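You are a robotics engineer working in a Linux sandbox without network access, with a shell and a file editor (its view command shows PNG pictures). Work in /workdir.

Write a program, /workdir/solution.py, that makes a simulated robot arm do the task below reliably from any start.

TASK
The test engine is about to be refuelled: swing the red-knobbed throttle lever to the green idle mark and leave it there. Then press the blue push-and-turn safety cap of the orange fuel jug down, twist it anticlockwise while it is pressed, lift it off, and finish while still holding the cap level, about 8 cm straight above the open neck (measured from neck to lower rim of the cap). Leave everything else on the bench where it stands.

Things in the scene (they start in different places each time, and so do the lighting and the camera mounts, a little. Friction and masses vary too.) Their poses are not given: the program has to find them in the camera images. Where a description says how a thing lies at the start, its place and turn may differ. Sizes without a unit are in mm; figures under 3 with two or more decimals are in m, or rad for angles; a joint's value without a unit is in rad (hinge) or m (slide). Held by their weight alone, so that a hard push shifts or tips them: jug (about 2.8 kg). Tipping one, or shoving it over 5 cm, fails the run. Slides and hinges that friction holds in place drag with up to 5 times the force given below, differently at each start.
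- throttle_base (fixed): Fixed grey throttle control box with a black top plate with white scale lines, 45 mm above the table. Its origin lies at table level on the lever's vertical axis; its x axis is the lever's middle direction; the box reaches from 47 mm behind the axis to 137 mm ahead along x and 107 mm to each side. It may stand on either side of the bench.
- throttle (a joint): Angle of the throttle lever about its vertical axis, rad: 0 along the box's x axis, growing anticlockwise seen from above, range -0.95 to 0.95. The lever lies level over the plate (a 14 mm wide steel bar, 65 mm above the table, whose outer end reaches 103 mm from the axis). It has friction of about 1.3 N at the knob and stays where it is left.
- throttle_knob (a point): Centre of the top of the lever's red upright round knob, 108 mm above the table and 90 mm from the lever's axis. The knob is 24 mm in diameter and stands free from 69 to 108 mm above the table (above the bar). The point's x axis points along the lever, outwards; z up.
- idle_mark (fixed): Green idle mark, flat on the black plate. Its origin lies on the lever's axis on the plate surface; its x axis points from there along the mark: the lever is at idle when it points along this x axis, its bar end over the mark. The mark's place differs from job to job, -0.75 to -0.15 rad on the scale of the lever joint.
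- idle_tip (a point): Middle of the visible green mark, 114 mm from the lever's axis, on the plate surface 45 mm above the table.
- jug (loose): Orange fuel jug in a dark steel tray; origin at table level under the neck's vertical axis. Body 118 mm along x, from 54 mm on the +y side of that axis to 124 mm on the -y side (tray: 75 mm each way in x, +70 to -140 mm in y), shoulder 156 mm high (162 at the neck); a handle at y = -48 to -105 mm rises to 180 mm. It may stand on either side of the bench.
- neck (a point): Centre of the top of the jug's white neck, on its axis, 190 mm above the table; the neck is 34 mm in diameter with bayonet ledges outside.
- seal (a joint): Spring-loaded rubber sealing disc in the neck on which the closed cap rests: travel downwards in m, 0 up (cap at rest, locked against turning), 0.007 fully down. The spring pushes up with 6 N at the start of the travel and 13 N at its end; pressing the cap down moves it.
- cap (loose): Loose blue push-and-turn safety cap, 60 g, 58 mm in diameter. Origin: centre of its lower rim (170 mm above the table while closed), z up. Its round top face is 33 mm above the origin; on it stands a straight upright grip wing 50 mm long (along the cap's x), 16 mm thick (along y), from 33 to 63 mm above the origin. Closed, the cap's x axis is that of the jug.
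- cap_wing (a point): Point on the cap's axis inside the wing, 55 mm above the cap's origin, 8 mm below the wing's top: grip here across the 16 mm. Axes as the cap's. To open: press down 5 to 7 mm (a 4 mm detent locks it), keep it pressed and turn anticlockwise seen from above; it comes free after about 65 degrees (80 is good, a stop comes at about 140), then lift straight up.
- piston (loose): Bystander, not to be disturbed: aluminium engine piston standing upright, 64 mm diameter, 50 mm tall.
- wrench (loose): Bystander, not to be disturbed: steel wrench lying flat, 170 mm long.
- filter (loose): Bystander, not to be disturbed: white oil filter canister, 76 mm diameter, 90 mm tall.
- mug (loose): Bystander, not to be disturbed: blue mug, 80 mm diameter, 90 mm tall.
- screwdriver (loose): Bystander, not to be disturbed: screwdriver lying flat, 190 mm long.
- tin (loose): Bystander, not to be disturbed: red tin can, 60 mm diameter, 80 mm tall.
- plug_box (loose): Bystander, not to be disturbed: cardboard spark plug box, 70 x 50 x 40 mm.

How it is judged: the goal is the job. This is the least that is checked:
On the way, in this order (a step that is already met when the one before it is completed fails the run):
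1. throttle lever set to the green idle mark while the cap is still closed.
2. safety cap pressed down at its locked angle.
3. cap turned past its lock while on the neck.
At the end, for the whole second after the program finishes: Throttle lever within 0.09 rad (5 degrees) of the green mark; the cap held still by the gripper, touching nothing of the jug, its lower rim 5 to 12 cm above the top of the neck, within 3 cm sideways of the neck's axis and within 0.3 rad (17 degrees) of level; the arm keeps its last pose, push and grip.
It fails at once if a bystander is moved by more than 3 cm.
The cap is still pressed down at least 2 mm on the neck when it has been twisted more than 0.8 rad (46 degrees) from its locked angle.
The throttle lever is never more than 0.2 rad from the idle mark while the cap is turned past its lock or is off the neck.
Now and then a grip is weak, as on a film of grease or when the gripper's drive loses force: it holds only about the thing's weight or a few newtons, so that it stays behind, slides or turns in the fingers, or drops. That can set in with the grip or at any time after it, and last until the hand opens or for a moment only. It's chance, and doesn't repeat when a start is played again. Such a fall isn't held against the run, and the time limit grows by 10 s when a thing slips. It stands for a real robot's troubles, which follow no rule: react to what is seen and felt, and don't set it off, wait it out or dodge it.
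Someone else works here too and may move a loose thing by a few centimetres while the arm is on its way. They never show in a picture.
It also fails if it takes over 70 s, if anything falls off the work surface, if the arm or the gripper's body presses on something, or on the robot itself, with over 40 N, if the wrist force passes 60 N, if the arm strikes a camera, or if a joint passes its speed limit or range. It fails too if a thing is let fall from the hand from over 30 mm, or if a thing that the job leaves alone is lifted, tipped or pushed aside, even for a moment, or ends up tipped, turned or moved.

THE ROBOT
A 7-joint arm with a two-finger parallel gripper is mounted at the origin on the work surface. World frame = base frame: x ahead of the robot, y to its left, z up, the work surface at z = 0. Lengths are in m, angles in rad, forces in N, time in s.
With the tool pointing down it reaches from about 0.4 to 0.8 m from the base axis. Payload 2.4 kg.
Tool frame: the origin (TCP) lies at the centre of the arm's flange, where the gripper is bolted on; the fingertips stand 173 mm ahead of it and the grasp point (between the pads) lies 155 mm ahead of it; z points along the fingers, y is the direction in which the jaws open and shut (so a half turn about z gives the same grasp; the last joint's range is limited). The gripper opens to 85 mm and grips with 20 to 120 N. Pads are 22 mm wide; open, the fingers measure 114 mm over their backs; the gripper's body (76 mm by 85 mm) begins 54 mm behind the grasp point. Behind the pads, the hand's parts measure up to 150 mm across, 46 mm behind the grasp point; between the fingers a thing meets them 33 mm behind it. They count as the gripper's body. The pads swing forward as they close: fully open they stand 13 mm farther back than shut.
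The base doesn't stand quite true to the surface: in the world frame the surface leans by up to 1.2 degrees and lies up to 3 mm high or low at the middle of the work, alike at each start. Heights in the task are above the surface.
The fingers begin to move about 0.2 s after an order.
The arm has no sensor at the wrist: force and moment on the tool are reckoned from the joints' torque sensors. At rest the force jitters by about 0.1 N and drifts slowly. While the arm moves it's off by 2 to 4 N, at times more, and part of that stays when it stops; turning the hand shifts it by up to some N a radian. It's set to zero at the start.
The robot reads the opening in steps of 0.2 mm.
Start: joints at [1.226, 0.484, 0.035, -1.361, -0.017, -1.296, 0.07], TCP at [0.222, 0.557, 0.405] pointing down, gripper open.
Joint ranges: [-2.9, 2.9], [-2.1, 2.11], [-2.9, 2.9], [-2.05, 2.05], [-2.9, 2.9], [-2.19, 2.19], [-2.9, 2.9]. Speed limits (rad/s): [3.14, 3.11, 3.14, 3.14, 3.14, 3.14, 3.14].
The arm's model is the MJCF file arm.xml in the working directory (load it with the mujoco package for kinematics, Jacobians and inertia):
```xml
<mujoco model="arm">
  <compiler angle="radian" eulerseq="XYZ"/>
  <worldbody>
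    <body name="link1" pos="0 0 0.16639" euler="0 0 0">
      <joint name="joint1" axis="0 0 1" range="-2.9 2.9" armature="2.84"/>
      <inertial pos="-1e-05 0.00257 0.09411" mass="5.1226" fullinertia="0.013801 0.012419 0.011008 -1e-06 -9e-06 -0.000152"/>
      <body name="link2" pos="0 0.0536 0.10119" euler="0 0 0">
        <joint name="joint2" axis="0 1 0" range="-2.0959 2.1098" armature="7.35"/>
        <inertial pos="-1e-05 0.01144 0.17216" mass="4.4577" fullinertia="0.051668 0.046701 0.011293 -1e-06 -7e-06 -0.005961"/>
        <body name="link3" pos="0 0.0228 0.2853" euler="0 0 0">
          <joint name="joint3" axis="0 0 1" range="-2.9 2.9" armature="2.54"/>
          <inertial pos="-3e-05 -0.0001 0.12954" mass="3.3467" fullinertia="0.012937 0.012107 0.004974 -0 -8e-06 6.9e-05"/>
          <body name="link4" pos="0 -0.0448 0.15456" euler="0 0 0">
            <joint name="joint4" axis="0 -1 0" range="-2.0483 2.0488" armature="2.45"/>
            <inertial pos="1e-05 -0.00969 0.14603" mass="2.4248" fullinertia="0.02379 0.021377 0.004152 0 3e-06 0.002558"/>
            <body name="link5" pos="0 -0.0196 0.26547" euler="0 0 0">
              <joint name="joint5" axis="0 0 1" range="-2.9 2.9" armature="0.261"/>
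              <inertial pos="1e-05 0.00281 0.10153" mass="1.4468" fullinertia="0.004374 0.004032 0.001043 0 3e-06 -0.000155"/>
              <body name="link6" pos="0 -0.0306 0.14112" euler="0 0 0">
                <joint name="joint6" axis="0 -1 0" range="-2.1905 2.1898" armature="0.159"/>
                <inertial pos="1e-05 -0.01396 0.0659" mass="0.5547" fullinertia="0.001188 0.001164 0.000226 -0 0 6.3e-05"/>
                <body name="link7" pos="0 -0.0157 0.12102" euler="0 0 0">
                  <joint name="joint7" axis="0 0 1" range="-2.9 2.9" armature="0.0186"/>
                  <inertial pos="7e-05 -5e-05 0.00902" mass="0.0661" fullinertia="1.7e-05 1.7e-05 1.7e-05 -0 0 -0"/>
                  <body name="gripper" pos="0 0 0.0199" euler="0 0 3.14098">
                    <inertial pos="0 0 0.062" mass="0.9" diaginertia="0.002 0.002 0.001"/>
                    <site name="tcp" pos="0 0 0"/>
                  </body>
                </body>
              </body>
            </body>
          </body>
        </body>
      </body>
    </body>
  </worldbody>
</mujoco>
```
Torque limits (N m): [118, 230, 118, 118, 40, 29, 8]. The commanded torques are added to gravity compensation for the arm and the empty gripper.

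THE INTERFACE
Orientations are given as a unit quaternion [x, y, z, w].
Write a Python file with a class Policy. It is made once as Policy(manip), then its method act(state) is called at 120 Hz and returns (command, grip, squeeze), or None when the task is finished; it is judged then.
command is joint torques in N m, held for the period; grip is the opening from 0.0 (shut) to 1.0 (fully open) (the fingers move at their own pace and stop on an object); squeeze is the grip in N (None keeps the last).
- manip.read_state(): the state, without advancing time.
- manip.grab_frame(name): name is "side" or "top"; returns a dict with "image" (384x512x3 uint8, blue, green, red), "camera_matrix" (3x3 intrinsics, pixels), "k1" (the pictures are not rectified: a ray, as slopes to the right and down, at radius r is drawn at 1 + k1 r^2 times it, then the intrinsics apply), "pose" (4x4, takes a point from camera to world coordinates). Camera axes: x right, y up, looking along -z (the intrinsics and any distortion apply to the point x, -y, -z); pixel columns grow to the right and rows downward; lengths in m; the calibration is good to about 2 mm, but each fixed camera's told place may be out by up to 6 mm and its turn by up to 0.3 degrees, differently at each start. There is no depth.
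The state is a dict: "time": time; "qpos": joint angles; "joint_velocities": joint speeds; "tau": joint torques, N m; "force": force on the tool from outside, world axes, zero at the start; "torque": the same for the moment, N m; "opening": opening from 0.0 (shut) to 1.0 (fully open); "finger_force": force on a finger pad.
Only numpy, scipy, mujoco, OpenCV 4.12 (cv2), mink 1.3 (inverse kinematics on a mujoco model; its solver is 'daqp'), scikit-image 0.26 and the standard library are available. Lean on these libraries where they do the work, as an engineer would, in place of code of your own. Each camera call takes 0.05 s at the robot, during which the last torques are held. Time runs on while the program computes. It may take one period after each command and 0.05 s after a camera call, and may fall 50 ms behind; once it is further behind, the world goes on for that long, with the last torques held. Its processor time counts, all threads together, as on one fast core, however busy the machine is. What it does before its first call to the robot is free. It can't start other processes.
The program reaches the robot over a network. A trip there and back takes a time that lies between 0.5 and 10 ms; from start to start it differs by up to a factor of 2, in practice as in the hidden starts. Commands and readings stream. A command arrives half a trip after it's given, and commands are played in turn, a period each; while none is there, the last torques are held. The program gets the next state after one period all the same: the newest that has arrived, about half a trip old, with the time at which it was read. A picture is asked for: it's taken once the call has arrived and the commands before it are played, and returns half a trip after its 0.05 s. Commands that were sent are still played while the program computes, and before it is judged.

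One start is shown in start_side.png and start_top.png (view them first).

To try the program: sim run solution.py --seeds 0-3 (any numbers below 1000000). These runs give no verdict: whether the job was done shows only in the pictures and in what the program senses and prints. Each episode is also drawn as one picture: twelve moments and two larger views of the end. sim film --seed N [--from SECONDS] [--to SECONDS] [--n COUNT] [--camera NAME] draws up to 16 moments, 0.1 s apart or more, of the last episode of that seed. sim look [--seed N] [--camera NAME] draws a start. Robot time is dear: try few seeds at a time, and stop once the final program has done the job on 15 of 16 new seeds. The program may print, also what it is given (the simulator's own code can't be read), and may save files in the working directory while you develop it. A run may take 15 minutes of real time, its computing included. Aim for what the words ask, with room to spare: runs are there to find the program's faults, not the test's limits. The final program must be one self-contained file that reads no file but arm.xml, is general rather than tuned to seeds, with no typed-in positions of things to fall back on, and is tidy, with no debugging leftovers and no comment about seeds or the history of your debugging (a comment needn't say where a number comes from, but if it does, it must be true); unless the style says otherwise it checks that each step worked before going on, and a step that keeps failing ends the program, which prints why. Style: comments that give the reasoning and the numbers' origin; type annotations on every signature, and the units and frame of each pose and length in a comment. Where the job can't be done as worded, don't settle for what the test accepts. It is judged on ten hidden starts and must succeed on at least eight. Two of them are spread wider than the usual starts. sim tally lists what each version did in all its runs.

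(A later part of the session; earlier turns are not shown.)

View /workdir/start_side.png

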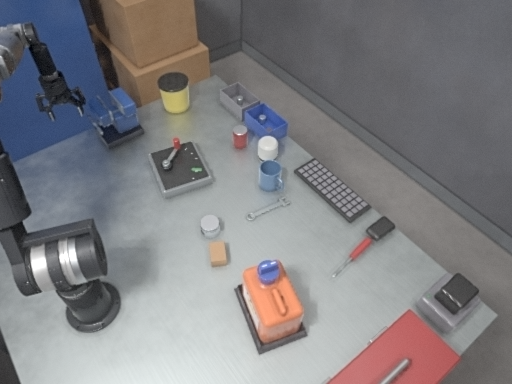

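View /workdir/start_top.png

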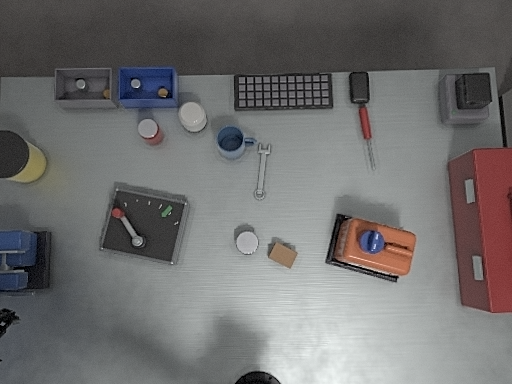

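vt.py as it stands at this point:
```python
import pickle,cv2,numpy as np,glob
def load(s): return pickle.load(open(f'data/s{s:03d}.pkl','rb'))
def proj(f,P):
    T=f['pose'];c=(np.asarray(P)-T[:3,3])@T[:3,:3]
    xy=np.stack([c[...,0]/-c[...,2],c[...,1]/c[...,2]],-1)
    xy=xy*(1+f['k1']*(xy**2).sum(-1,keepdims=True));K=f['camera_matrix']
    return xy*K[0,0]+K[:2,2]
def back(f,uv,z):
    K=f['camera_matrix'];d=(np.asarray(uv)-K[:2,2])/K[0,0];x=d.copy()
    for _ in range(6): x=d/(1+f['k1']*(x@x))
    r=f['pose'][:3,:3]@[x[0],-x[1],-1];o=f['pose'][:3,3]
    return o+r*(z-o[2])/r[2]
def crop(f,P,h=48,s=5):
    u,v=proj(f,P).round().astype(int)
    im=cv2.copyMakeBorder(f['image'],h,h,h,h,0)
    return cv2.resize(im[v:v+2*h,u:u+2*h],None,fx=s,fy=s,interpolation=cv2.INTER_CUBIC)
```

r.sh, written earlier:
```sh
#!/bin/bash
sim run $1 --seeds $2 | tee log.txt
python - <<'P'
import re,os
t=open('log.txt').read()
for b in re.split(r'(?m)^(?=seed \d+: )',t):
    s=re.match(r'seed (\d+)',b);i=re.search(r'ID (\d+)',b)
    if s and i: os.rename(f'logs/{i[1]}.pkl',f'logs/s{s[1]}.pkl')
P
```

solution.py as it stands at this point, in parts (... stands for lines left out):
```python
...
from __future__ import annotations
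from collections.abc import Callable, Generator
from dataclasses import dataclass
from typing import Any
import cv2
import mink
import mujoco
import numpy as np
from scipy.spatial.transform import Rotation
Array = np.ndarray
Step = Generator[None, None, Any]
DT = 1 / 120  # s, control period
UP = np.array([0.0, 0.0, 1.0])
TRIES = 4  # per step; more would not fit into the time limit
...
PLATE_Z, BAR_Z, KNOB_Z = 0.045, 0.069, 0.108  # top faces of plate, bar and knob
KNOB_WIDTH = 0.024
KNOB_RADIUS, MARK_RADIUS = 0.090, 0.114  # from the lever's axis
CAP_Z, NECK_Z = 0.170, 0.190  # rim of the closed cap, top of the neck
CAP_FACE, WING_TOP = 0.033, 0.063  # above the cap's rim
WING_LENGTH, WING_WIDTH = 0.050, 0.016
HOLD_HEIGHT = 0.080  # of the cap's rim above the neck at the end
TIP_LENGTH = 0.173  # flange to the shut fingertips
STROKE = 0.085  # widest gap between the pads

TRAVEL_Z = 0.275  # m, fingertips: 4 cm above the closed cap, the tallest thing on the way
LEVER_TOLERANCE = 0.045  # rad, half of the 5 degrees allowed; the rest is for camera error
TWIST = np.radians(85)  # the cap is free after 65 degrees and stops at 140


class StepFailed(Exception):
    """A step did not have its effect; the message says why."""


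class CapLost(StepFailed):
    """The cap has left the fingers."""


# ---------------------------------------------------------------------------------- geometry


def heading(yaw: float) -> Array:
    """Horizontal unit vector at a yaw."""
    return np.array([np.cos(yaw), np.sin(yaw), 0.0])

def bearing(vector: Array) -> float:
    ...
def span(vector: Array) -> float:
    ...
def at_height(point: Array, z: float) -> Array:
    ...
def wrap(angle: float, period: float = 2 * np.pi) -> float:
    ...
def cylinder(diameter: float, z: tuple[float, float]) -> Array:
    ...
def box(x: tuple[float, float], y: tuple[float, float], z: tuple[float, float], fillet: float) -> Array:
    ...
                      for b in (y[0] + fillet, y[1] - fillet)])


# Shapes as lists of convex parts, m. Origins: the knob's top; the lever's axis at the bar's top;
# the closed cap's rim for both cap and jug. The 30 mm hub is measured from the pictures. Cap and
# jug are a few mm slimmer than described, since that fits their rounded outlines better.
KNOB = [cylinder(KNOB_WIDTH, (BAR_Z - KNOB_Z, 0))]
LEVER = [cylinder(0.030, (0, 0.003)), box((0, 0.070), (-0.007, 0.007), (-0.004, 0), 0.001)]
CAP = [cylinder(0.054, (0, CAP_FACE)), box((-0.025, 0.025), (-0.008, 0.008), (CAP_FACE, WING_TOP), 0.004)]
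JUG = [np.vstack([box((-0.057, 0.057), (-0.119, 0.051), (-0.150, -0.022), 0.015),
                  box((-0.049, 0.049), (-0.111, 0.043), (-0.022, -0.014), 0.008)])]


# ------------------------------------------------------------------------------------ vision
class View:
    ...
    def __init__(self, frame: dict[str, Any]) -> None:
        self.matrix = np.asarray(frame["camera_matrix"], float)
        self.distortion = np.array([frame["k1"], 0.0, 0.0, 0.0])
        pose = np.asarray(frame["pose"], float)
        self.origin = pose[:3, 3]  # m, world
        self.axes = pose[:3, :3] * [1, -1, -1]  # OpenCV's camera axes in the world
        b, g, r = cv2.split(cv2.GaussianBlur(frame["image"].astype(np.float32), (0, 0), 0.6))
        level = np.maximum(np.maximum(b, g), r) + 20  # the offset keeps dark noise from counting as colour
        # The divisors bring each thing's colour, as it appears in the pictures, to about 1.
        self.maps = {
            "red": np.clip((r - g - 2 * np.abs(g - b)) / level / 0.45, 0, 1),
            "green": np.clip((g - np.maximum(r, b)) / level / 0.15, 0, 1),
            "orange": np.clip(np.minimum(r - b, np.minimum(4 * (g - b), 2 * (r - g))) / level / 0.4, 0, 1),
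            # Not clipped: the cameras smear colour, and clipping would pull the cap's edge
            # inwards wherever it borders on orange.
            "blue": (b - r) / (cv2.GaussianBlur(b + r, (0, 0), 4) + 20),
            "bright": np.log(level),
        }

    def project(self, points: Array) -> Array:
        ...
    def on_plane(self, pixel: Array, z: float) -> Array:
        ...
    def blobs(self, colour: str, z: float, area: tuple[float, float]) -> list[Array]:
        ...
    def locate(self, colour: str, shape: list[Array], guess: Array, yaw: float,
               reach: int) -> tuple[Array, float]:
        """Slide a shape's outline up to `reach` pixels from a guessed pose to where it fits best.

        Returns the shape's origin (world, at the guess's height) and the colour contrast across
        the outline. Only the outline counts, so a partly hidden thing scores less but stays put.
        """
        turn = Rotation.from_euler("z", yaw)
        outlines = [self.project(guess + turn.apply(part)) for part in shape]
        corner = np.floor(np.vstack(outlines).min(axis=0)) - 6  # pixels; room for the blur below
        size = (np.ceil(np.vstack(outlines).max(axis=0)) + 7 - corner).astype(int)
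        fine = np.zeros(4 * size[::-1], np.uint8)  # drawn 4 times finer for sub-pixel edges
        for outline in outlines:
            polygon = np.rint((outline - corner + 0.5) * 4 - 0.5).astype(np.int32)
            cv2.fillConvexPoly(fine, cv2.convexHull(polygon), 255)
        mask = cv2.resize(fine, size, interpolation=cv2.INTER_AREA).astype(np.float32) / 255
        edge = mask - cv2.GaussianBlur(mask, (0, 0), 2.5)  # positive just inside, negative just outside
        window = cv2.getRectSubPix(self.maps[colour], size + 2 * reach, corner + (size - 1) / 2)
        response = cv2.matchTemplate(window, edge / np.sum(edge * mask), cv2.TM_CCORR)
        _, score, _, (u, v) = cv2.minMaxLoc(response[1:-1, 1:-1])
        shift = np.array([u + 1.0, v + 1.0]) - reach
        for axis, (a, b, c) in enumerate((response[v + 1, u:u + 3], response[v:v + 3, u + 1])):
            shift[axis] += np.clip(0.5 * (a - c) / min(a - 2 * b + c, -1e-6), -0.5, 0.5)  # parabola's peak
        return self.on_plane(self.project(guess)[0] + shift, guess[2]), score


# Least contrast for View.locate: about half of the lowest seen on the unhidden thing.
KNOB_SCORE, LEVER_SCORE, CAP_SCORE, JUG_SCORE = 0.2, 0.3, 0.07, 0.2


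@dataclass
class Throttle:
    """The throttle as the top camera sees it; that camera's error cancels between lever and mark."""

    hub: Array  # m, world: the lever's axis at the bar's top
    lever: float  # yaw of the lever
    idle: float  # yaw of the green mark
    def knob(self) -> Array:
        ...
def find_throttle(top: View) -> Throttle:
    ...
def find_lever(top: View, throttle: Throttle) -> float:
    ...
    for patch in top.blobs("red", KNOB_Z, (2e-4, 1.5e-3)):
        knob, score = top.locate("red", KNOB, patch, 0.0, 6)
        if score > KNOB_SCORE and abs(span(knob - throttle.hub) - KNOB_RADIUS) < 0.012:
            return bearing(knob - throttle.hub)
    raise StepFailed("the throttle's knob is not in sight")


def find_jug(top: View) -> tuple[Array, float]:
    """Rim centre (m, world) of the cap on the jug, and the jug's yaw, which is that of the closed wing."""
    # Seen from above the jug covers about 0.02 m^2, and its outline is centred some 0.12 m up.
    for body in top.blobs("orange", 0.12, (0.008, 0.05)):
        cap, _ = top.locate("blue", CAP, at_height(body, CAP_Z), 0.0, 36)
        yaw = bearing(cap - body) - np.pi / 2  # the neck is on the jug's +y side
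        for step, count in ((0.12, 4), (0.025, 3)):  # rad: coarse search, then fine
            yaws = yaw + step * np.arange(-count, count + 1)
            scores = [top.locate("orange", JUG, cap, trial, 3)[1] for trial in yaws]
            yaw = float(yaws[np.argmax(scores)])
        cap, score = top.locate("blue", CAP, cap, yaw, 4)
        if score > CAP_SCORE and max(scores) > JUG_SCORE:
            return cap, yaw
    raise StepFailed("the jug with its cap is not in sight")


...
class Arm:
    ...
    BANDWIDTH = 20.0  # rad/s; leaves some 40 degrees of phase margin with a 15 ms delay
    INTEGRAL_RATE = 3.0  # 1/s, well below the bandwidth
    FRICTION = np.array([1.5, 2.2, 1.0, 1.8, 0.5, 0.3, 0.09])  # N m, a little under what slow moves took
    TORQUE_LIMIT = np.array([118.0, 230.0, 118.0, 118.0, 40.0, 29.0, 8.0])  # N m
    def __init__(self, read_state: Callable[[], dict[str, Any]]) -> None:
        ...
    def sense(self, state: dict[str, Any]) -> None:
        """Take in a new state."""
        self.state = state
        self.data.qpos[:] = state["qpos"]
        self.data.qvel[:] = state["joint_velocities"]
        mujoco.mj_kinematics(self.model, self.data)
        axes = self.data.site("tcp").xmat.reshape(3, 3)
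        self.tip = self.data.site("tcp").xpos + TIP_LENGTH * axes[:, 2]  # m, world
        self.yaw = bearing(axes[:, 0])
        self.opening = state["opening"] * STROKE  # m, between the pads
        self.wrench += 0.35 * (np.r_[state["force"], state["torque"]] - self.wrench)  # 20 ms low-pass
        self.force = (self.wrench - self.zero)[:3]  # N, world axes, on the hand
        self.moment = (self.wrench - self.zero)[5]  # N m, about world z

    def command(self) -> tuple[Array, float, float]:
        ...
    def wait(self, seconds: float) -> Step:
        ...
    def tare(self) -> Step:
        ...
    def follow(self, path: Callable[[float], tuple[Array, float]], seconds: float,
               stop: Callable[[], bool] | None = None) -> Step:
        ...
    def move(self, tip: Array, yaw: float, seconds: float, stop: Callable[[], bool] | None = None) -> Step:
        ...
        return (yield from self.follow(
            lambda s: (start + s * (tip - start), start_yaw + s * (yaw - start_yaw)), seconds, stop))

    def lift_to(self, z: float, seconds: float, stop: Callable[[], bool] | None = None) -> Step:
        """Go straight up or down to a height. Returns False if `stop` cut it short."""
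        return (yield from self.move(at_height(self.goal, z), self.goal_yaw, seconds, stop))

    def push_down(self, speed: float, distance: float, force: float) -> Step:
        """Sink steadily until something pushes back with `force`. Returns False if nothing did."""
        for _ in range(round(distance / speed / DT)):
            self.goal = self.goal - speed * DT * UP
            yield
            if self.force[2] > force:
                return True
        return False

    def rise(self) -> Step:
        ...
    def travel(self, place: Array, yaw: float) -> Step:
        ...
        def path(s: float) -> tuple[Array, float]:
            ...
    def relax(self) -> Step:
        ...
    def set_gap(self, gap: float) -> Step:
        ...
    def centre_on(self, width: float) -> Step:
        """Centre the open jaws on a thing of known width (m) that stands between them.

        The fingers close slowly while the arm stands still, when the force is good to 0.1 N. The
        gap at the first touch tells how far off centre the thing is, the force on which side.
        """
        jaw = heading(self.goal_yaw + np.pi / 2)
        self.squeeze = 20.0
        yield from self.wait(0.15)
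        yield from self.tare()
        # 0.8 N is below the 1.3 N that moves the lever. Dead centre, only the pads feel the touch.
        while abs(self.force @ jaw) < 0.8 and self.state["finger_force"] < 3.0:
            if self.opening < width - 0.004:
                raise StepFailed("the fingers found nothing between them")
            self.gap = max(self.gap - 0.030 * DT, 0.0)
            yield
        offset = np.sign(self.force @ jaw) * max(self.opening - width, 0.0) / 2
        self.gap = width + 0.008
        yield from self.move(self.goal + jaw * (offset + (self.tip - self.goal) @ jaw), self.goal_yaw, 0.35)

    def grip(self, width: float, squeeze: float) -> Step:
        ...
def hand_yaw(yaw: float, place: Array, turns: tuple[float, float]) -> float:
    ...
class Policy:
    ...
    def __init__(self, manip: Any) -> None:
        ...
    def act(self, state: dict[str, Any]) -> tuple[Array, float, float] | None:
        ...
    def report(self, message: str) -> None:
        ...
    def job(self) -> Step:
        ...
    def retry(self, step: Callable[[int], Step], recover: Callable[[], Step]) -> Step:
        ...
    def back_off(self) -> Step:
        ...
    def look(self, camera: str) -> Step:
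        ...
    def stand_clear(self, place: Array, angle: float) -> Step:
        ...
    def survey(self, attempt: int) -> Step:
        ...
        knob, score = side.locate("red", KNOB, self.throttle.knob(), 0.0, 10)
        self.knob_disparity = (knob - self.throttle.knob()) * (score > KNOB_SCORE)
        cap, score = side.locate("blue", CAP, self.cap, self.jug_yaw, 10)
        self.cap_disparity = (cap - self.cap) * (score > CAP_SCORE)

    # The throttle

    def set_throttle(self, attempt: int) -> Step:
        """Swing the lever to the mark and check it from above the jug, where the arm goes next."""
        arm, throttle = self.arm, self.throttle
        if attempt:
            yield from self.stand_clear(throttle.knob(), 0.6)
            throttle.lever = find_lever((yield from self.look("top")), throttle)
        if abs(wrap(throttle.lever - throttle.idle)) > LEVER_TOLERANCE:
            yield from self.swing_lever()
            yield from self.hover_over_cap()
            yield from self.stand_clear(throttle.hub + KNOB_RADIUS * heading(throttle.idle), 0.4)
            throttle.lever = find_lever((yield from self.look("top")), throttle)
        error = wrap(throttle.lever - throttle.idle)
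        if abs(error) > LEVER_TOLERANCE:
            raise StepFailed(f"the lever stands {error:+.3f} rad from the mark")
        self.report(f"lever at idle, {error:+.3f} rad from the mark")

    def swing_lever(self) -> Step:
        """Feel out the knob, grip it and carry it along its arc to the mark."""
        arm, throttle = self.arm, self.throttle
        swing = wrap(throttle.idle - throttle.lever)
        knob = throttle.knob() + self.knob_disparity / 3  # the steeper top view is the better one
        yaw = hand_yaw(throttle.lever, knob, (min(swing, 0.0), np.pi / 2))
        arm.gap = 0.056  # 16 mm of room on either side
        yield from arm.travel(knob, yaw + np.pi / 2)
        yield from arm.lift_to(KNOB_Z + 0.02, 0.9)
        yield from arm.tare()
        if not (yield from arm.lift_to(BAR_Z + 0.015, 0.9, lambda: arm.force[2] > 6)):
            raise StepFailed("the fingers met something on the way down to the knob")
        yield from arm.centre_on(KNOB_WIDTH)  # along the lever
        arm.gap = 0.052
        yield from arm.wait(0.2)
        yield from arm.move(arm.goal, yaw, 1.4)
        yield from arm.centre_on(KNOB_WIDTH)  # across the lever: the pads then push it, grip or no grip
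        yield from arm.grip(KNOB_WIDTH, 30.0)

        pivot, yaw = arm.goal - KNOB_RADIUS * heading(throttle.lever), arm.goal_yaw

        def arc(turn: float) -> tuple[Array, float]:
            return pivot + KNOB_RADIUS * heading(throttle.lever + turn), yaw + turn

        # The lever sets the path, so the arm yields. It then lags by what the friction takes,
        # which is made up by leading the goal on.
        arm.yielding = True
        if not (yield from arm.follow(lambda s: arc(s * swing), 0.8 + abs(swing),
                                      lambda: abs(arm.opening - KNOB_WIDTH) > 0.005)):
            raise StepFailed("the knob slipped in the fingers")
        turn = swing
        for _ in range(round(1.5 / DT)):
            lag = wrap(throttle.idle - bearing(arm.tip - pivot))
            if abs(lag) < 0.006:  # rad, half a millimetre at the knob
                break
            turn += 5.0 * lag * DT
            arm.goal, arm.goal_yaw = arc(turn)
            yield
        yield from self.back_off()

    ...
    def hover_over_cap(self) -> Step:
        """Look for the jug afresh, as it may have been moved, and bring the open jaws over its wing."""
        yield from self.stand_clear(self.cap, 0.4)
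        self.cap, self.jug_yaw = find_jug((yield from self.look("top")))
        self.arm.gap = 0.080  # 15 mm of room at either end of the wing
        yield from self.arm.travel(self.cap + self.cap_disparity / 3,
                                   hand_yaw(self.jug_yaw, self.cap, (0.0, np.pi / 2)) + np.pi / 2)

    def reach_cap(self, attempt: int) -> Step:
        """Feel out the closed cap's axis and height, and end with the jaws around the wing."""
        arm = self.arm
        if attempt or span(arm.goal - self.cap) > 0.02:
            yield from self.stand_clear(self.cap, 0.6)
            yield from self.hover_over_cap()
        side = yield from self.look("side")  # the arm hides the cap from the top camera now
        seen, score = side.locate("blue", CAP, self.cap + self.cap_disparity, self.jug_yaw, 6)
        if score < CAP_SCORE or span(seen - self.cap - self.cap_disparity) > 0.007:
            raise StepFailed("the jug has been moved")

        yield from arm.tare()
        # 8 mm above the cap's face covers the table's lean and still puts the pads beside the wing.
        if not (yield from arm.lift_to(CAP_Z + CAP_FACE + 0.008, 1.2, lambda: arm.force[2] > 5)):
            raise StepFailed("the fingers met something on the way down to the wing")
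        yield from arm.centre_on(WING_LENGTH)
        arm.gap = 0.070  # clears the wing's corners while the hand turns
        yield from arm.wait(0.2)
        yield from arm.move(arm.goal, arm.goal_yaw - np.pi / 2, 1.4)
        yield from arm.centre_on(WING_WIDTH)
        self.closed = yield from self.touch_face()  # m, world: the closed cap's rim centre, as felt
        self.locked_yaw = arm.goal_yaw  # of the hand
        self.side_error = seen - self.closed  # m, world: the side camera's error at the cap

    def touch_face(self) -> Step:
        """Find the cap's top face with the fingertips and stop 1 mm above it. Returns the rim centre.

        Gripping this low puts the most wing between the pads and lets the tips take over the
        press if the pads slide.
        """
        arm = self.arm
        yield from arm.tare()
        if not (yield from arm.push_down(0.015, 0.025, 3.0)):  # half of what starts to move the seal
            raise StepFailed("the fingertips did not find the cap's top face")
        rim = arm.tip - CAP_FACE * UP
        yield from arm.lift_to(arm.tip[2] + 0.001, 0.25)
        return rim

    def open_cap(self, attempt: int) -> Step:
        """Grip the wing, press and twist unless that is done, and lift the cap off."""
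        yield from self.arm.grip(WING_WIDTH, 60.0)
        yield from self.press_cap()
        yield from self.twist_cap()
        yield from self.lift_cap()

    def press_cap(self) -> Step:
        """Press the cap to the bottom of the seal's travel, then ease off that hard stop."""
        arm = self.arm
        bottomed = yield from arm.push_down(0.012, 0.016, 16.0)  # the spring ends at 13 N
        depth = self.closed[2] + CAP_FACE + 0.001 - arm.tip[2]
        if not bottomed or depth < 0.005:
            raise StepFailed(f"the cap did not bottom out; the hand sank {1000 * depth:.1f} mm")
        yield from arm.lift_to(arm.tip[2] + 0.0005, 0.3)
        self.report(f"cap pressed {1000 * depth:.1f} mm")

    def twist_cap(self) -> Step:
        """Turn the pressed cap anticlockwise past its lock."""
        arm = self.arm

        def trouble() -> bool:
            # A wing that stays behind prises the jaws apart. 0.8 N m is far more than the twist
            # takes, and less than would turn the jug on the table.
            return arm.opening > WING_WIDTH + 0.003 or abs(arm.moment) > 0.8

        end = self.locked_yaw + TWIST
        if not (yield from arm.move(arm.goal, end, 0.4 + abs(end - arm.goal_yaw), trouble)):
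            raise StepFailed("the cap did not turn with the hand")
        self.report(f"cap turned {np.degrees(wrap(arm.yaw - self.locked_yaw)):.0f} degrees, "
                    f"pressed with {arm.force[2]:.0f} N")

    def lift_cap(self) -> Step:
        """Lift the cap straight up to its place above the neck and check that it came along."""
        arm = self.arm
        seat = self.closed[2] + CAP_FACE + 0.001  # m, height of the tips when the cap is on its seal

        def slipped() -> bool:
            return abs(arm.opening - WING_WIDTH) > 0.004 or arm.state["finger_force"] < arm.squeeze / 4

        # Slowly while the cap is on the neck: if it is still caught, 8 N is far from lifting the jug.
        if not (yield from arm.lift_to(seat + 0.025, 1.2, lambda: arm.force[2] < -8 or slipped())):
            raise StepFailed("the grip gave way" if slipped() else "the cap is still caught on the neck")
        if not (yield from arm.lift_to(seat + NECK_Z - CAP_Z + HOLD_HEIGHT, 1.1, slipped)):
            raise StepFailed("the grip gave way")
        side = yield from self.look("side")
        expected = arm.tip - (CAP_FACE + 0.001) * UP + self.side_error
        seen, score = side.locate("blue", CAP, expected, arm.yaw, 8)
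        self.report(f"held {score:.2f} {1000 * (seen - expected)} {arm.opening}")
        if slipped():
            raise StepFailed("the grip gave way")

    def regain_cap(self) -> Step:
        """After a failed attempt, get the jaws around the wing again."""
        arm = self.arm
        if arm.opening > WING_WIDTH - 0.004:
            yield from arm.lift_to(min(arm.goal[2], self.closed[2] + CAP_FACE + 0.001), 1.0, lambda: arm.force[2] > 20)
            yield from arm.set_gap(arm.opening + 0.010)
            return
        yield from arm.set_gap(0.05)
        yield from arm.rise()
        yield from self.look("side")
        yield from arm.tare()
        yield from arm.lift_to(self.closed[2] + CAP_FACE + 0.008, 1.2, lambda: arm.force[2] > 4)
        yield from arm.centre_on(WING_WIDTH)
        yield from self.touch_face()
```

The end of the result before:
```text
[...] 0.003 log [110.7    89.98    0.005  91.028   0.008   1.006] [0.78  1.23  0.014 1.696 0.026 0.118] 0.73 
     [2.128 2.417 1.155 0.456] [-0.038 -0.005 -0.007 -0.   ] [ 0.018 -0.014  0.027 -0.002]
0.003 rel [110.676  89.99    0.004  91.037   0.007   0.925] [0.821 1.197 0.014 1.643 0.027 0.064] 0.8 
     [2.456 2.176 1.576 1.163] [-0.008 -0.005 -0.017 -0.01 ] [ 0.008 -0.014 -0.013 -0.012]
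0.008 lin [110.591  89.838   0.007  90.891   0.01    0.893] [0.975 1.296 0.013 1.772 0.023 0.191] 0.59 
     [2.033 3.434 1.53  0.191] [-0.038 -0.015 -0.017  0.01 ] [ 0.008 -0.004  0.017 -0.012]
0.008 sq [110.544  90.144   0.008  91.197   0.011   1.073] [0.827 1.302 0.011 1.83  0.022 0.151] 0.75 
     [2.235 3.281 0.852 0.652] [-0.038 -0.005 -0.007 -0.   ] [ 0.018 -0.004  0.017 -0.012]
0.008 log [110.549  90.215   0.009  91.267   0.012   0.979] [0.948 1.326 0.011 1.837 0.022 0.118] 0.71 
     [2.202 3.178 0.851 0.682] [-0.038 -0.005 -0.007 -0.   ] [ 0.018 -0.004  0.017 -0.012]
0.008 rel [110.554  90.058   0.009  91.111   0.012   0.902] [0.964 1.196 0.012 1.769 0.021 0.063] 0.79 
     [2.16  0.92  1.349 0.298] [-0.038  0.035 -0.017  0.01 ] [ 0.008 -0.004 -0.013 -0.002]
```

```bash
cd /workdir; cat > held.py <<'E'
import pickle,sys,numpy as np,vt
from solution import *
np.set_printoptions(precision=1,suppress=True)
out=[]
for s in sys.argv[1:]:
    L,F=pickle.load(open(f'logs/s{s}.pkl','rb'))
    hov=[f for t,n,f in F if n=='side'][1];f=F[-2][2];l=L[-1];rim=l['tip']-.034*UP;closed=rim-.1*UP
    yaw0=l['yaw']-TWIST;r=[]
    for name in('blue','b2','b3'):
      v0,v1=View(hov),View(f)
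      for v,g in((v0,hov),(v1,f)):
        b,gg,rr=cv2.split(g['image'].astype('f4'));lev=cv2.GaussianBlur(b+rr,(0,0),4)+20
        v.maps['b2']=np.maximum((b-rr)/lev,-.02);v.maps['b3']=(b-gg)/lev
      for S in(CAP,CAP[:1]):
        e=v0.locate(name,CAP,closed,yaw0,8)[0]-closed;p,sc=v1.locate(name,S,rim+e,l['yaw'],8);r.append(f'{sc:.2f} {1e3*(p-rim-e)[:2]}')
    print(s,*r,sep=' | ');out+=[vt.crop(hov,closed+.05*UP,30,6),vt.crop(f,closed+.07*UP,30,6)]
while len(out)%4: out.append(out[0]*0)
cv2.imwrite('pics/fr.png',np.vstack([np.hstack(out[i:i+4]) for i in range(0,len(out),4)]))
E
python held.py 1 2 3 4
```

View /workdir/pics/fr.png

```text
1 | 0.11 [ 1.5 -0.7] | 0.13 [0.6 0.1] | 0.11 [ -2.7 -11.3] | 0.14 [ -3.7 -10.8] | 0.08 [ 1.4 -0.5] | 0.10 [ 0.1 -0.6]
2 | 0.12 [ 1.  -0.5] | 0.13 [1.6 0.2] | 0.09 [-6.4 -6.1] | 0.11 [-5.9 -5.7] | 0.08 [ 1.  -0.1] | 0.10 [1.9 0.3]
3 | 0.07 [5.4 2.3] | 0.07 [1.8 5.9] | 0.07 [ 1.3 -8.5] | 0.07 [-1.  -3.7] | 0.05 [6.  3.3] | 0.05 [1.9 5.7]
4 | 0.09 [-4.3 -0.8] | 0.11 [-5.2 -0.6] | 0.08 [-8.7 -4.1] | 0.09 [-9.8 -4.1] | 0.06 [-2.6 -0.5] | 0.08 [-3.5 -0.2]
```

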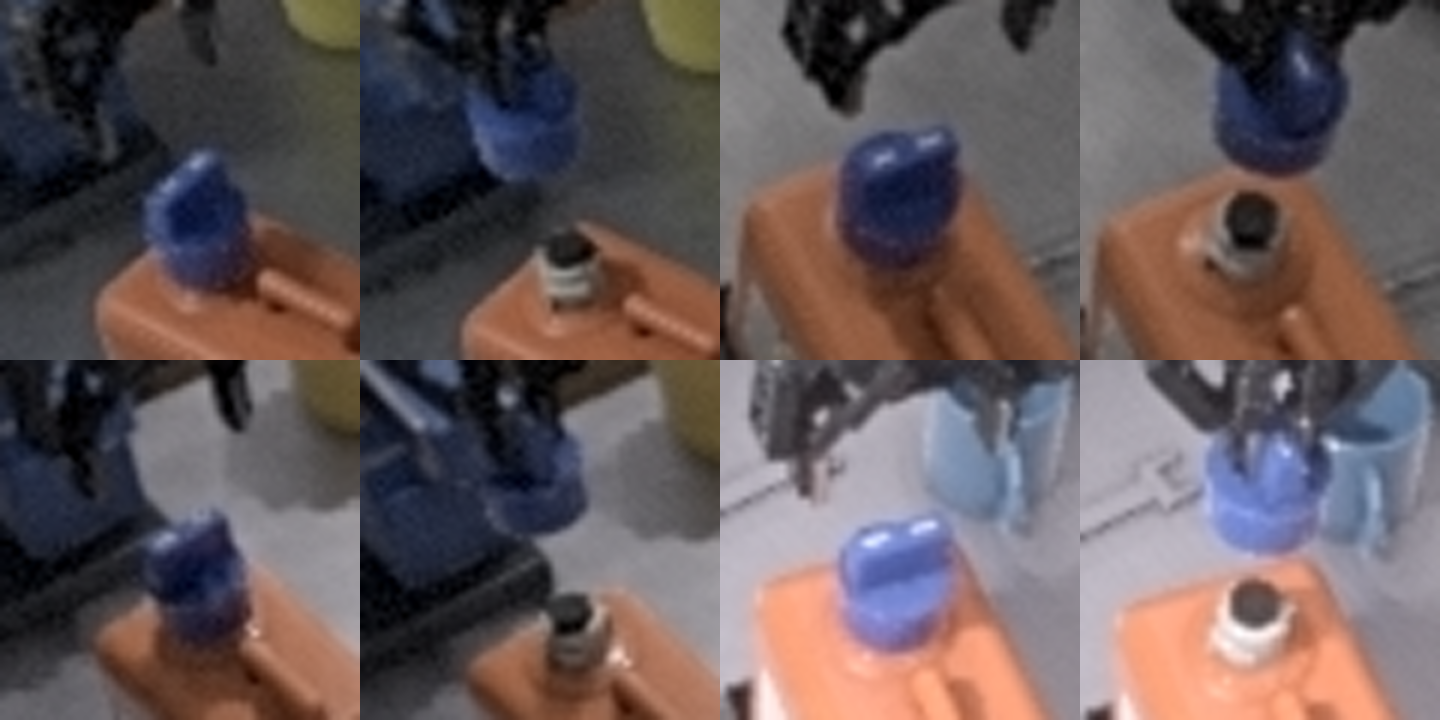

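```bash
cd /workdir; python - <<'E'
s=open('solution.py').read()
def rep(a,b):
    global s
    assert s.count(a)==1,(s.count(a),a)
    s=s.replace(a,b)
def between(a,b,new):
    global s
    i=s.index(a);j=s.index(b,i) if b else len(s)
    s=s[:i]+new+s[j:]
rep('''class CapLost(StepFailed):
    """The cap has left the fingers."""


''','')
rep('box((0, 0.070), (-0.007','box((0, 0.074), (-0.007')
rep('''        # The divisors bring''','''        grey = cv2.cvtColor(frame["image"], cv2.COLOR_BGR2GRAY).astype(np.float32)
        # The divisors bring''')
rep('''            "bright": np.log(level),
''','''            # Relative to the surroundings, and capped so that a glint does not outweigh an edge.
            "bright": np.minimum(grey / (cv2.blur(grey, (21, 21)) + 5), 1.5),
''')
rep('''guess[2]), score

''','''guess[2]), score

    def align(self, colour: str, shape: list[Array], guess: Array, yaw: float,
              steps: tuple[float, ...]) -> tuple[Array, float, float]:
        """Like `locate`, but also searches the yaw, 3 steps (rad) each way for each ever finer step.

        Returns the shape's origin, its yaw and the contrast.
        """
        for step in steps:
            guess, score, yaw = max(((*self.locate(colour, shape, guess, trial, 4), trial)
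                                     for trial in yaw + step * np.arange(-3, 4)), key=lambda fit: fit[1])
        return guess, yaw, score

''')
between('# Least contrast','def find_jug','''# Least contrast for a match: about half of the lowest seen on the unhidden thing.
KNOB_SCORE, LEVER_SCORE, CAP_SCORE, JUG_SCORE = 0.2, 0.4, 0.07, 0.2
# Patch areas, m^2. The mark covers about 4 cm^2 and the knob 6 cm^2; smeared colour enlarges both.
SMALL_PATCH = (1.5e-4, 1.5e-3)


@dataclass
class Throttle:
    """The throttle as the top camera sees it; that camera's error cancels between lever and mark."""

    hub: Array  # m, world: the lever's axis at the bar's top
    lever: float  # yaw of the lever
    mark: Array  # m, world: middle of the green mark

    def knob(self) -> Array:
        """Top of the knob, m, world."""
        return at_height(self.hub + KNOB_RADIUS * heading(self.lever), KNOB_Z)

    def swing(self) -> float:
        """The turn that takes the lever to the mark."""
        return wrap(bearing(self.mark - self.hub) - self.lever)


def fit_lever(top: View, hub: Array, yaw: float, mark: Array) -> Throttle:
    """Refine a guess of hub and yaw on the steel bar, whose edges are sharper than the knob's colour."""
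    hub, yaw, score = top.align("bright", LEVER, hub, yaw, (0.04, 0.01))
    if score < LEVER_SCORE:
        raise StepFailed("the throttle lever is not in sight")
    return Throttle(hub, yaw, mark)


def find_throttle(top: View) -> Throttle:
    """Find the green patch and the red patch whose distance agrees with a bright bar and hub."""
    guesses = []
    for mark in top.blobs("green", PLATE_Z, SMALL_PATCH):
        for patch in top.blobs("red", KNOB_Z, SMALL_PATCH):
            if span(patch - mark) > KNOB_RADIUS + MARK_RADIUS:
                continue
            knob, _ = top.locate("red", KNOB, patch, 0.0, 6)
            gap = span(mark - knob)
            # Hub, knob and mark form a triangle of known sides; the hub is on one side or the other.
            cosine = (gap**2 + KNOB_RADIUS**2 - MARK_RADIUS**2) / (2 * gap * KNOB_RADIUS)
            for side in (-1, 1):
                yaw = bearing(knob - mark) + side * np.arccos(np.clip(cosine, -1, 1))
                hub, score = top.locate("bright", LEVER, at_height(knob - KNOB_RADIUS * heading(yaw), BAR_Z), yaw, 4)
                guesses.append((score, hub, yaw, mark))
    if not guesses:
        raise StepFailed("no red knob with a green mark beside it is in sight")
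    return fit_lever(top, *max(guesses, key=lambda guess: guess[0])[1:])


def find_lever(top: View, known: Throttle) -> Throttle:
    """The throttle after the lever has moved. The knob may hide the mark now, but the box is fixed."""
    for patch in top.blobs("red", KNOB_Z, SMALL_PATCH):
        knob, score = top.locate("red", KNOB, patch, 0.0, 6)
        if score > KNOB_SCORE and abs(span(knob - known.hub) - KNOB_RADIUS) < 0.012:
            return fit_lever(top, known.hub, bearing(knob - known.hub), known.mark)
    raise StepFailed("the throttle's knob is not in sight")


''')
between('''        for step, count in ((0.12''','''    raise StepFailed("the jug with''','''        _, yaw, jug_score = top.align("orange", JUG, cap, yaw, (0.12, 0.025))
        cap, cap_score = top.locate("blue", CAP, cap, yaw, 4)
        if cap_score > CAP_SCORE and jug_score > JUG_SCORE:
            return cap, yaw
''')
rep('''        self.wrench += 0.35''','''        self.pad_force = state["finger_force"]  # N; exactly zero while the pads touch nothing
        self.wrench += 0.35''')
between('''        yield from self.wait(0.15)
        yield from self.tare()
        # 0.8 N''','''        offset = np.sign''','''        yield from self.wait(0.1)
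        yield from self.tare()
        # 0.6 N is below the 1.3 N that moves the lever. Dead centre, only the pads feel the touch.
        while not (self.pad_force > 0.1 and abs(self.force @ jaw) > 0.6 or self.pad_force > 3.0):
            if self.opening < width - 0.004:
                raise StepFailed("the fingers found nothing between them")
            if self.pad_force == 0:
                self.zero += 0.1 * (self.wrench - self.zero)  # follow the drift until the touch
            self.gap = max(self.gap - 0.030 * DT, 0.0)
            yield
''')
between('''    def push_down''','''    def rise''','''    def push_down(self, speed: float, distance: float, stop: Callable[[], bool]) -> Step:
        """Sink steadily (m/s) by at most a distance (m) until `stop`. Returns whether that came."""
        for _ in range(round(distance / speed / DT)):
            self.goal = self.goal - speed * DT * UP
            yield
            if stop():
                return True
        return False

''')
rep('''TWIST = np.radians(85)  # the cap is free after 65 degrees and stops at 140
''','''TWIST = np.radians(85)  # the cap is free after 65 degrees and stops at 140
GRIP_HEIGHT = CAP_FACE + 0.001  # m, fingertips above the rim of the gripped cap
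LEAN = 0.012  # m, allowance for the table being up to 3 mm high and leaning 1.2 degrees over 0.4 m
''')
between('''    def set_throttle''','''        yield from arm.travel(knob''','''    def set_throttle(self, attempt: int) -> Step:
        """Swing the lever to the mark and check it from above the jug, where the arm goes next."""
        if attempt:
            yield from self.stand_clear(self.throttle.hub, 0.7)
            self.throttle = find_lever((yield from self.look("top")), self.throttle)
        if abs(self.throttle.swing()) > LEVER_TOLERANCE:
            yield from self.swing_lever()
            yield from self.hover_over_cap()
            yield from self.stand_clear(self.throttle.mark, 0.4)
            self.throttle = find_lever((yield from self.look("top")), self.throttle)
        result = f"the lever stands {-self.throttle.swing():+.3f} rad from the mark"
        if abs(self.throttle.swing()) > LEVER_TOLERANCE:
            raise StepFailed(result)
        self.report(result)

    def swing_lever(self) -> Step:
        """Feel out the knob, grip it and carry it along its arc to the mark."""
        arm, throttle, swing = self.arm, self.throttle, self.throttle.swing()
        knob = throttle.knob() + self.knob_disparity / 3  # the steeper top view is the better one
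        yaw = hand_yaw(throttle.lever, knob, (min(swing, 0.0), np.pi / 2))
        arm.gap = 0.056  # 16 mm of room on either side
''')
rep('arm.lift_to(KNOB_Z + 0.02, 0.9)','arm.lift_to(KNOB_Z + LEAN + 0.010, 0.9)')
rep('arm.lift_to(BAR_Z + 0.015, 0.9,','arm.lift_to(BAR_Z + LEAN + 0.005, 0.9,')
rep('lag = wrap(throttle.idle - bearing(arm.tip - pivot))','lag = wrap(throttle.lever + swing - bearing(arm.tip - pivot))')
between('''    def reach_cap''',None,'''    def reach_cap(self, attempt: int) -> Step:
        """Feel out the closed cap's axis and height, and end with the jaws around the wing."""
        arm, before = self.arm, self.cap
        if attempt or span(arm.goal - self.cap) > 0.02:
            yield from self.stand_clear(self.cap, 0.6)
            yield from self.hover_over_cap()
        # The arm hides the cap from the top camera now, so the side camera makes the last check,
        # unless the top camera has just shown that its last alarm was false.
        side = yield from self.look("side")
        seen, score = side.locate("blue", CAP, self.cap + self.cap_disparity, self.jug_yaw, 8)
        if score < CAP_SCORE or span(seen - self.cap - self.cap_disparity) > 0.010:
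            if not attempt or span(self.cap - before) > 0.005:
                raise StepFailed("the jug has been moved")

        yield from self.straddle_wing(CAP_Z + LEAN)
        yield from arm.centre_on(WING_LENGTH)
        arm.gap = 0.070  # clears the wing's corners while the hand turns
        yield from arm.wait(0.2)
        yield from arm.move(arm.goal, arm.goal_yaw - np.pi / 2, 1.4)
        yield from arm.centre_on(WING_WIDTH)
        self.closed = yield from self.touch_face()  # m, world: the closed cap's rim centre, as felt
        self.side_error = seen - self.closed  # m, world: the side camera's error at the cap
        self.locked_yaw = arm.goal_yaw  # of the hand
        self.twist = TWIST  # rad from the locked yaw
        self.unlocked = False

    def straddle_wing(self, rim_z: float) -> Step:
        """Lower the open jaws beside the wing, to the top face of a cap with its rim at a height."""
        arm = self.arm
        yield from arm.tare()
        if not (yield from arm.lift_to(rim_z + CAP_FACE, 1.2, lambda: arm.force[2] > 5)):
            raise StepFailed("the fingers met something on the way down to the wing")

    def touch_face(self) -> Step:
        """Find the cap's top face with the fingertips and stop just above it. Returns the rim centre.

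        Gripping this low puts the most wing between the pads and lets the tips take over the
        press if the pads slide.
        """
        arm = self.arm
        yield from arm.tare()
        # 3 N is half of what starts to move the seal.
        if not (yield from arm.push_down(0.015, WING_TOP - CAP_FACE, lambda: arm.force[2] > 3)):
            raise StepFailed("the fingertips did not find the cap's top face")
        rim = arm.tip - CAP_FACE * UP
        yield from arm.lift_to(rim[2] + GRIP_HEIGHT, 0.25)
        return rim

    def open_cap(self, attempt: int) -> Step:
        """Grip the wing, press and twist unless that is done, and lift the cap off."""
        yield from self.arm.grip(WING_WIDTH, 60.0)
        if not self.unlocked:
            yield from self.press_cap()
            yield from self.twist_cap()
        yield from self.lift_cap()
        yield from self.check_hold()

    def grip_failed(self) -> bool:
        """Whether the wing has left the jaws, is prising them apart, or is barely squeezed."""
        return abs(self.arm.opening - WING_WIDTH) > 0.003 or self.arm.pad_force < self.arm.squeeze / 3

    def press_cap(self) -> Step:
        """Press the cap to the bottom of the seal's travel, then ease off that hard stop."""
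        arm = self.arm
        bottomed = yield from arm.push_down(0.012, 0.016, lambda: arm.force[2] > 16)  # the spring ends at 13 N
        depth = self.closed[2] + GRIP_HEIGHT - arm.tip[2]
        if not bottomed or depth < 0.006:  # 5 mm for the cap, 1 mm that the pads may slide
            raise StepFailed(f"the cap did not bottom out; the hand sank {1000 * depth:.1f} mm")
        yield from arm.lift_to(arm.tip[2] + 0.0005, 0.3)
        self.report(f"cap pressed; the hand sank {1000 * depth:.1f} mm")

    def twist_cap(self) -> Step:
        """Turn the pressed cap anticlockwise past its lock."""
        arm = self.arm

        def jammed() -> bool:
            # Twice what the sensing error reaches in a twist, and about the least that moves the jug.
            return abs(arm.moment) > 0.8 or span(arm.force) > 12

        end = self.locked_yaw + self.twist
        if not (yield from arm.move(arm.goal, end, 0.4 + abs(end - arm.goal_yaw),
                                    lambda: jammed() or self.grip_failed())):
            raise StepFailed("the cap jammed in the twist" if jammed() else "the grip gave way in the twist")
        self.unlocked = True
        self.report(f"cap turned {np.degrees(wrap(arm.yaw - self.locked_yaw)):.0f} degrees, "
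                    f"pressed with {arm.force[2]:.0f} N")

    def lift_cap(self) -> Step:
        """Lift the cap straight up to its place above the neck."""
        arm = self.arm
        neck_z = self.closed[2] + NECK_Z - CAP_Z

        def caught() -> bool:
            return arm.force[2] < -8  # N, under a third of the jug's weight

        # Slowly until the rim is clear of the neck.
        for rim_z, seconds in ((neck_z + 0.005, 1.2), (neck_z + HOLD_HEIGHT, 1.1)):
            if not (yield from arm.lift_to(rim_z + GRIP_HEIGHT, seconds, lambda: caught() or self.grip_failed())):
                if caught():
                    self.unlocked, self.twist = False, self.twist + np.radians(12)
                    raise StepFailed("the cap is still caught on the neck")
                raise StepFailed("the grip gave way in the lift")

    def check_hold(self) -> Step:
        """Make sure that the cap is in the fingers and, as they cannot feel that, is not sliding out."""
        arm = self.arm
        expected = arm.tip - GRIP_HEIGHT * UP + self.side_error
        first, _ = (yield from self.look("side")).locate("blue", CAP, expected, arm.yaw, 8)
        second, score = (yield from self.look("side")).locate("blue", CAP, first, arm.yaw, 4)
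        self.report(f"held {score:.2f} {1000 * (first - expected)} {1000 * (second - first)}")
        # In front of something blue the cap does not show, and the fingers have the last word.
        if self.grip_failed() or score > CAP_SCORE and span(second - first) > 0.003:
            raise StepFailed("the cap is slipping from the fingers")
        self.report(f"holding the cap {100 * (arm.tip[2] - GRIP_HEIGHT - self.closed[2] - NECK_Z + CAP_Z):.1f} cm "
                    "above the neck")

    def regain_cap(self) -> Step:
        """After a failed attempt, get the open jaws around the wing of the cap on the neck."""
        arm = self.arm

        def empty() -> bool:
            return not WING_WIDTH - 0.004 < arm.opening < WING_WIDTH + 0.020

        yield from arm.relax()
        seat = self.closed[2] + GRIP_HEIGHT  # m, height of the tips when the cap rests on the seal
        lifted = arm.tip[2] > seat + 0.002
        if lifted and not empty():
            # Put the cap back. It may hang up to 30 mm lower than it was gripped, and its skirt
            # meets the neck 20 mm above the seat, so the last 50 mm go slowly.
            if arm.goal[2] > seat + 0.050:
                yield from arm.lift_to(seat + 0.050, 0.6, empty)
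            yield from arm.push_down(0.040, arm.goal[2] - seat, lambda: arm.force[2] > 5 or empty())
        if empty():
            yield from self.fetch_cap()
        else:
            yield from arm.set_gap(WING_WIDTH + 0.012)  # narrow enough for the tips to keep the cap pressed
            if lifted:
                yield from self.touch_face()

    def fetch_cap(self) -> Step:
        """Take up a cap that has stayed on the neck or fallen back onto it."""
        arm = self.arm
        yield from arm.set_gap(0.060)  # wide enough for the wing at any yaw
        yield from arm.rise()
        yield from arm.move(at_height(self.closed, TRAVEL_Z), arm.goal_yaw, 0.6)
        side = yield from self.look("side")
        _, score = side.locate("blue", CAP, self.closed + self.side_error, arm.yaw, 8)
        if score < CAP_SCORE:
            raise StepFailed("the cap has fallen off the jug's neck")
        yield from self.straddle_wing(self.closed[2] + LEAN)
        yield from arm.centre_on(WING_WIDTH)
        yield from self.touch_face()
''')
open('solution.py','w').write(s)
E
cat > off.py <<'E'
import vt,time,glob
from solution import *
cv2.setNumThreads(0)
for f in sorted(glob.glob('data/s*')):
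    d=vt.load(int(f[6:9]));t0=time.time();v=View(d['top'][0]);t=find_throttle(v);t1=time.time();c,y=find_jug(v);t2=time.time()
    t_=find_throttle(View(d['top'][1]));c_,y_=find_jug(View(d['top'][1]))
    print(f[6:9],'%.3f %.3f r %.1f | rep %.3f | yaw %.2f %.2f'%(t.lever,t.swing(),1e3*span(t.mark-t.hub),t_.swing()-t.swing(),y,y_-y),c.round(3),'%.0f %.0f ms'%(1e3*(t1-t0),1e3*(t2-t1)))
E
python off.py; cat solution.py tail.py > dev.py; ./r.sh dev.py 5-12
```

```text
000 0.797 -0.872 r 111.1 | rep 0.010 | yaw -0.35 0.00 [ 0.4   -0.327  0.17 ] 74 49 ms
001 0.516 -1.129 r 111.1 | rep -0.020 | yaw 0.33 -0.00 [0.392 0.339 0.17 ] 52 40 ms
002 0.375 -1.187 r 112.8 | rep -0.004 | yaw -0.29 -0.00 [ 0.551 -0.314  0.17 ] 49 42 ms
003 0.430 -1.158 r 112.0 | rep -0.006 | yaw 0.06 0.02 [0.399 0.346 0.17 ] 44 35 ms
004 0.571 -1.288 r 111.4 | rep -0.037 | yaw -0.30 0.00 [ 0.537 -0.19   0.17 ] 48 35 ms
005 0.289 -1.106 r 110.4 | rep 0.000 | yaw -0.13 -0.00 [0.528 0.222 0.17 ] 45 37 ms
006 0.362 -1.222 r 110.8 | rep -0.008 | yaw -0.07 0.00 [ 0.564 -0.171  0.17 ] 60 49 ms
007 0.965 -1.341 r 111.9 | rep 0.001 | yaw -0.17 -0.05 [0.44  0.254 0.17 ] 47 44 ms
008 0.552 -1.289 r 111.7 | rep -0.037 | yaw 0.19 -0.00 [ 0.488 -0.179  0.17 ] 55 43 ms
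009 0.500 -1.337 r 110.6 | rep 0.006 | yaw -0.21 -0.00 [0.589 0.287 0.17 ] 56 47 ms
010 0.977 -1.144 r 111.5 | rep -0.023 | yaw -0.23 -0.02 [ 0.607 -0.213  0.17 ] 55 43 ms
011 0.386 -0.993 r 111.2 | rep -0.012 | yaw -0.32 0.00 [ 0.4   -0.314  0.17 ] 55 43 ms
012 0.544 -1.506 r 109.8 | rep -0.026 | yaw -0.22 0.00 [0.409 0.351 0.17 ] 60 45 ms
013 0.113 -1.161 r 110.5 | rep -0.015 | yaw -0.17 0.00 [0.42  0.252 0.17 ] 57 46 ms
014 0.671 -1.025 r 110.8 | rep -0.004 | yaw -0.06 0.00 [ 0.404 -0.304  0.17 ] 52 51 ms
015 0.413 -0.930 r 110.6 | rep 0.001 | yaw -0.30 0.00 [ 0.469 -0.152  0.17 ] 59 43 ms
016 0.668 -1.402 r 110.0 | rep 0.002 | yaw -0.00 -0.00 [ 0.396 -0.267  0.17 ] 71 43 ms
017 0.754 -1.365 r 111.5 | rep 0.002 | yaw -0.10 -0.00 [ 0.598 -0.329  0.17 ] 54 41 ms
018 0.756 -0.909 r 109.5 | rep 0.003 | yaw -0.28 0.00 [0.506 0.347 0.17 ] 51 47 ms
019 0.607 -1.086 r 110.0 | rep -0.003 | yaw -0.34 0.05 [0.458 0.289 0.17 ] 52 48 ms
seed 5: ran (32.74 s, 0.1 s of it while the program computed)
  peaks (forces smoothed over 0.04 s; joint_speed as a share of its limit): {'wrist_N': 16.84, 'joint_speed': 0.66}
  printed:
     16.9 s: the lever stands -0.006 rad from the mark
     26.6 s: cap pressed; the hand sank 7.6 mm
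     28.5 s: cap turned 86 degrees, pressed with 11 N
     31.2 s: held 0.14 [4.0168 5.3523 0.    ] [-0.1404  0.5849  0.    ]
     31.2 s: holding the cap 8.0 cm above the neck
    ID 884080
    cap [0.5284 0.2221 0.17  ] felt-top [-1.145  -1.8557  6.1953] disp [0.3335 8.2208 0.    ] yaw 0.0
seed 6: ran (35.78 s, 0.09 s of it while the program computed)
  peaks (forces smoothed over 0.04 s; joint_speed as a share of its limit): {'wrist_N': 18.22, 'joint_speed': 0.66}
  printed:
     17.5 s: the lever stands -0.007 rad from the mark
     27.9 s: cap pressed; the hand sank 7.8 mm
     27.9 s: the grip gave way in the twist
     29.6 s: cap pressed; the hand sank 7.7 mm
     31.5 s: cap turned 86 degrees, pressed with 11 N
     34.3 s: held 0.11 [-1.8625  1.8549  0.    ] [0.4045 0.0908 0.    ]
     34.3 s: holding the cap 8.0 cm above the neck
    ID 598769
    cap [ 0.5642 -0.1708  0.17  ] felt-top [0.3636 2.2283 0.7713] disp [4.363  7.1571 0.    ] yaw -4.440892098500626e-16
seed 7: ran (33.36 s, 0.13 s of it while the program computed)
  peaks (forces smoothed over 0.04 s; joint_speed as a share of its limit): {'wrist_N': 16.19, 'joint_speed': 0.66}
  printed:
     17.4 s: the lever stands +0.012 rad from the mark
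     27.2 s: cap pressed; the hand sank 7.8 mm
     29.1 s: cap turned 86 degrees, pressed with 12 N
     31.8 s: held 0.15 [1.784  2.0578 0.    ] [ 0.3639 -0.3769  0.    ]
     31.8 s: holding the cap 8.0 cm above the neck
    ID 574529
    cap [0.44   0.2542 0.17  ] felt-top [ 1.0748 -0.2108  6.1785] disp [0.1598 8.3579 0.    ] yaw 0.0
seed 8: ran (34.16 s, 0.07 s of it while the program computed)
  peaks (forces smoothed over 0.04 s; joint_speed as a share of its limit): {'wrist_N': 17.12, 'joint_speed': 0.66}
  printed:
     17.9 s: the lever stands +0.012 rad from the mark
     28.1 s: cap pressed; the hand sank 7.6 mm
     29.9 s: cap turned 86 degrees, pressed with 11 N
     32.7 s: held 0.10 [-0.8631  0.1982  0.    ] [0.1132 0.0767 0.    ]
     32.7 s: holding the cap 8.0 cm above the neck
    ID 79904
    cap [ 0.488  -0.1793  0.17  ] felt-top [-1.6937  3.5869 -0.0015] disp [-3.2821 -3.0776  0.    ] yaw 0.0
seed 9: ran (32.32 s, 0.12 s of it while the program computed)
  peaks (forces smoothed over 0.04 s; joint_speed as a share of its limit): {'wrist_N': 15.22, 'joint_speed': 0.66}
  printed:
     16.9 s: the lever stands -0.017 rad from the mark
     26.2 s: cap pressed; the hand sank 7.5 mm
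     28.0 s: cap turned 86 degrees, pressed with 12 N
     30.8 s: held 0.12 [2.9385 4.4174 0.    ] [ 0.3505 -0.0004  0.    ]
     30.8 s: holding the cap 8.0 cm above the neck
    ID 913878
    cap [0.5889 0.2867 0.17  ] felt-top [-9.6264 -5.1161  7.6064] disp [-14.6119   7.5603  -0.    ] yaw 0.0
seed 10: ran (33.35 s, 0.09 s of it while the program computed)
  peaks (forces smoothed over 0.04 s; joint_speed as a share of its limit): {'wrist_N': 16.34, 'joint_speed': 0.66}
  printed:
     16.9 s: the lever stands -0.010 rad from the mark
     27.2 s: cap pressed; the hand sank 7.6 mm
     29.1 s: cap turned 86 degrees, pressed with 11 N
     31.8 s: held 0.08 [ 0.0685 -2.6913  0.    ] [-0.3434  0.484   0.    ]
     31.8 s: holding the cap 8.0 cm above the neck
    ID 553184
    cap [ 0.6073 -0.2134  0.17  ] felt-top [-0.0377  1.4307  0.5194] disp [ 0.3849 11.4979  0.    ] yaw 4.440892098500626e-16
seed 11: ran (33.95 s, 0.05 s of it while the program computed)
  peaks (forces smoothed over 0.04 s; joint_speed as a share of its limit): {'wrist_N': 16.23, 'joint_speed': 0.66}
  printed:
     17.3 s: the lever stands +0.019 rad from the mark
     27.9 s: cap pressed; the hand sank 7.7 mm
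     29.7 s: cap turned 86 degrees, pressed with 12 N
     32.5 s: held 0.11 [-4.933  -3.1008  0.    ] [-0.0618  0.1541 -0.    ]
     32.5 s: holding the cap 8.0 cm above the neck
    ID 568540
    cap [ 0.3997 -0.314   0.17  ] felt-top [ 3.7962  1.1036 -2.6504] disp [8.9233 4.1334 0.    ] yaw 0.0
seed 12: ran (32.46 s, 0.05 s of it while the program computed)
  peaks (forces smoothed over 0.04 s; joint_speed as a share of its limit): {'wrist_N': 15.7, 'joint_speed': 0.66}
  printed:
     17.0 s: the lever stands +0.012 rad from the mark
     26.4 s: cap pressed; the hand sank 7.7 mm
     28.2 s: cap turned 86 degrees, pressed with 13 N
     31.0 s: held 0.12 [ 1.5001 -0.7909  0.    ] [0.0647 0.2448 0.    ]
     31.0 s: holding the cap 8.0 cm above the neck
    ID 845747
    cap [0.4084 0.3512 0.17  ] felt-top [-1.9981 -5.5133  7.1104] disp [-8.0612  5.1197  0.    ] yaw -4.440892098500626e-16
seed 5 drawn, picture: /workdir/pics/film_38_5.png
seed 6 drawn, picture: /workdir/pics/film_38_6.png
seed 7 drawn, picture: /workdir/pics/film_38_7.png
seed 8 drawn, picture: /workdir/pics/film_38_8.png
seed 9 drawn, picture: /workdir/pics/film_38_9.png
seed 10 drawn, picture: /workdir/pics/film_38_10.png
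seed 11 drawn, picture: /workdir/pics/film_38_11.png
seed 12 drawn, picture: /workdir/pics/film_38_12.png
8 run
```

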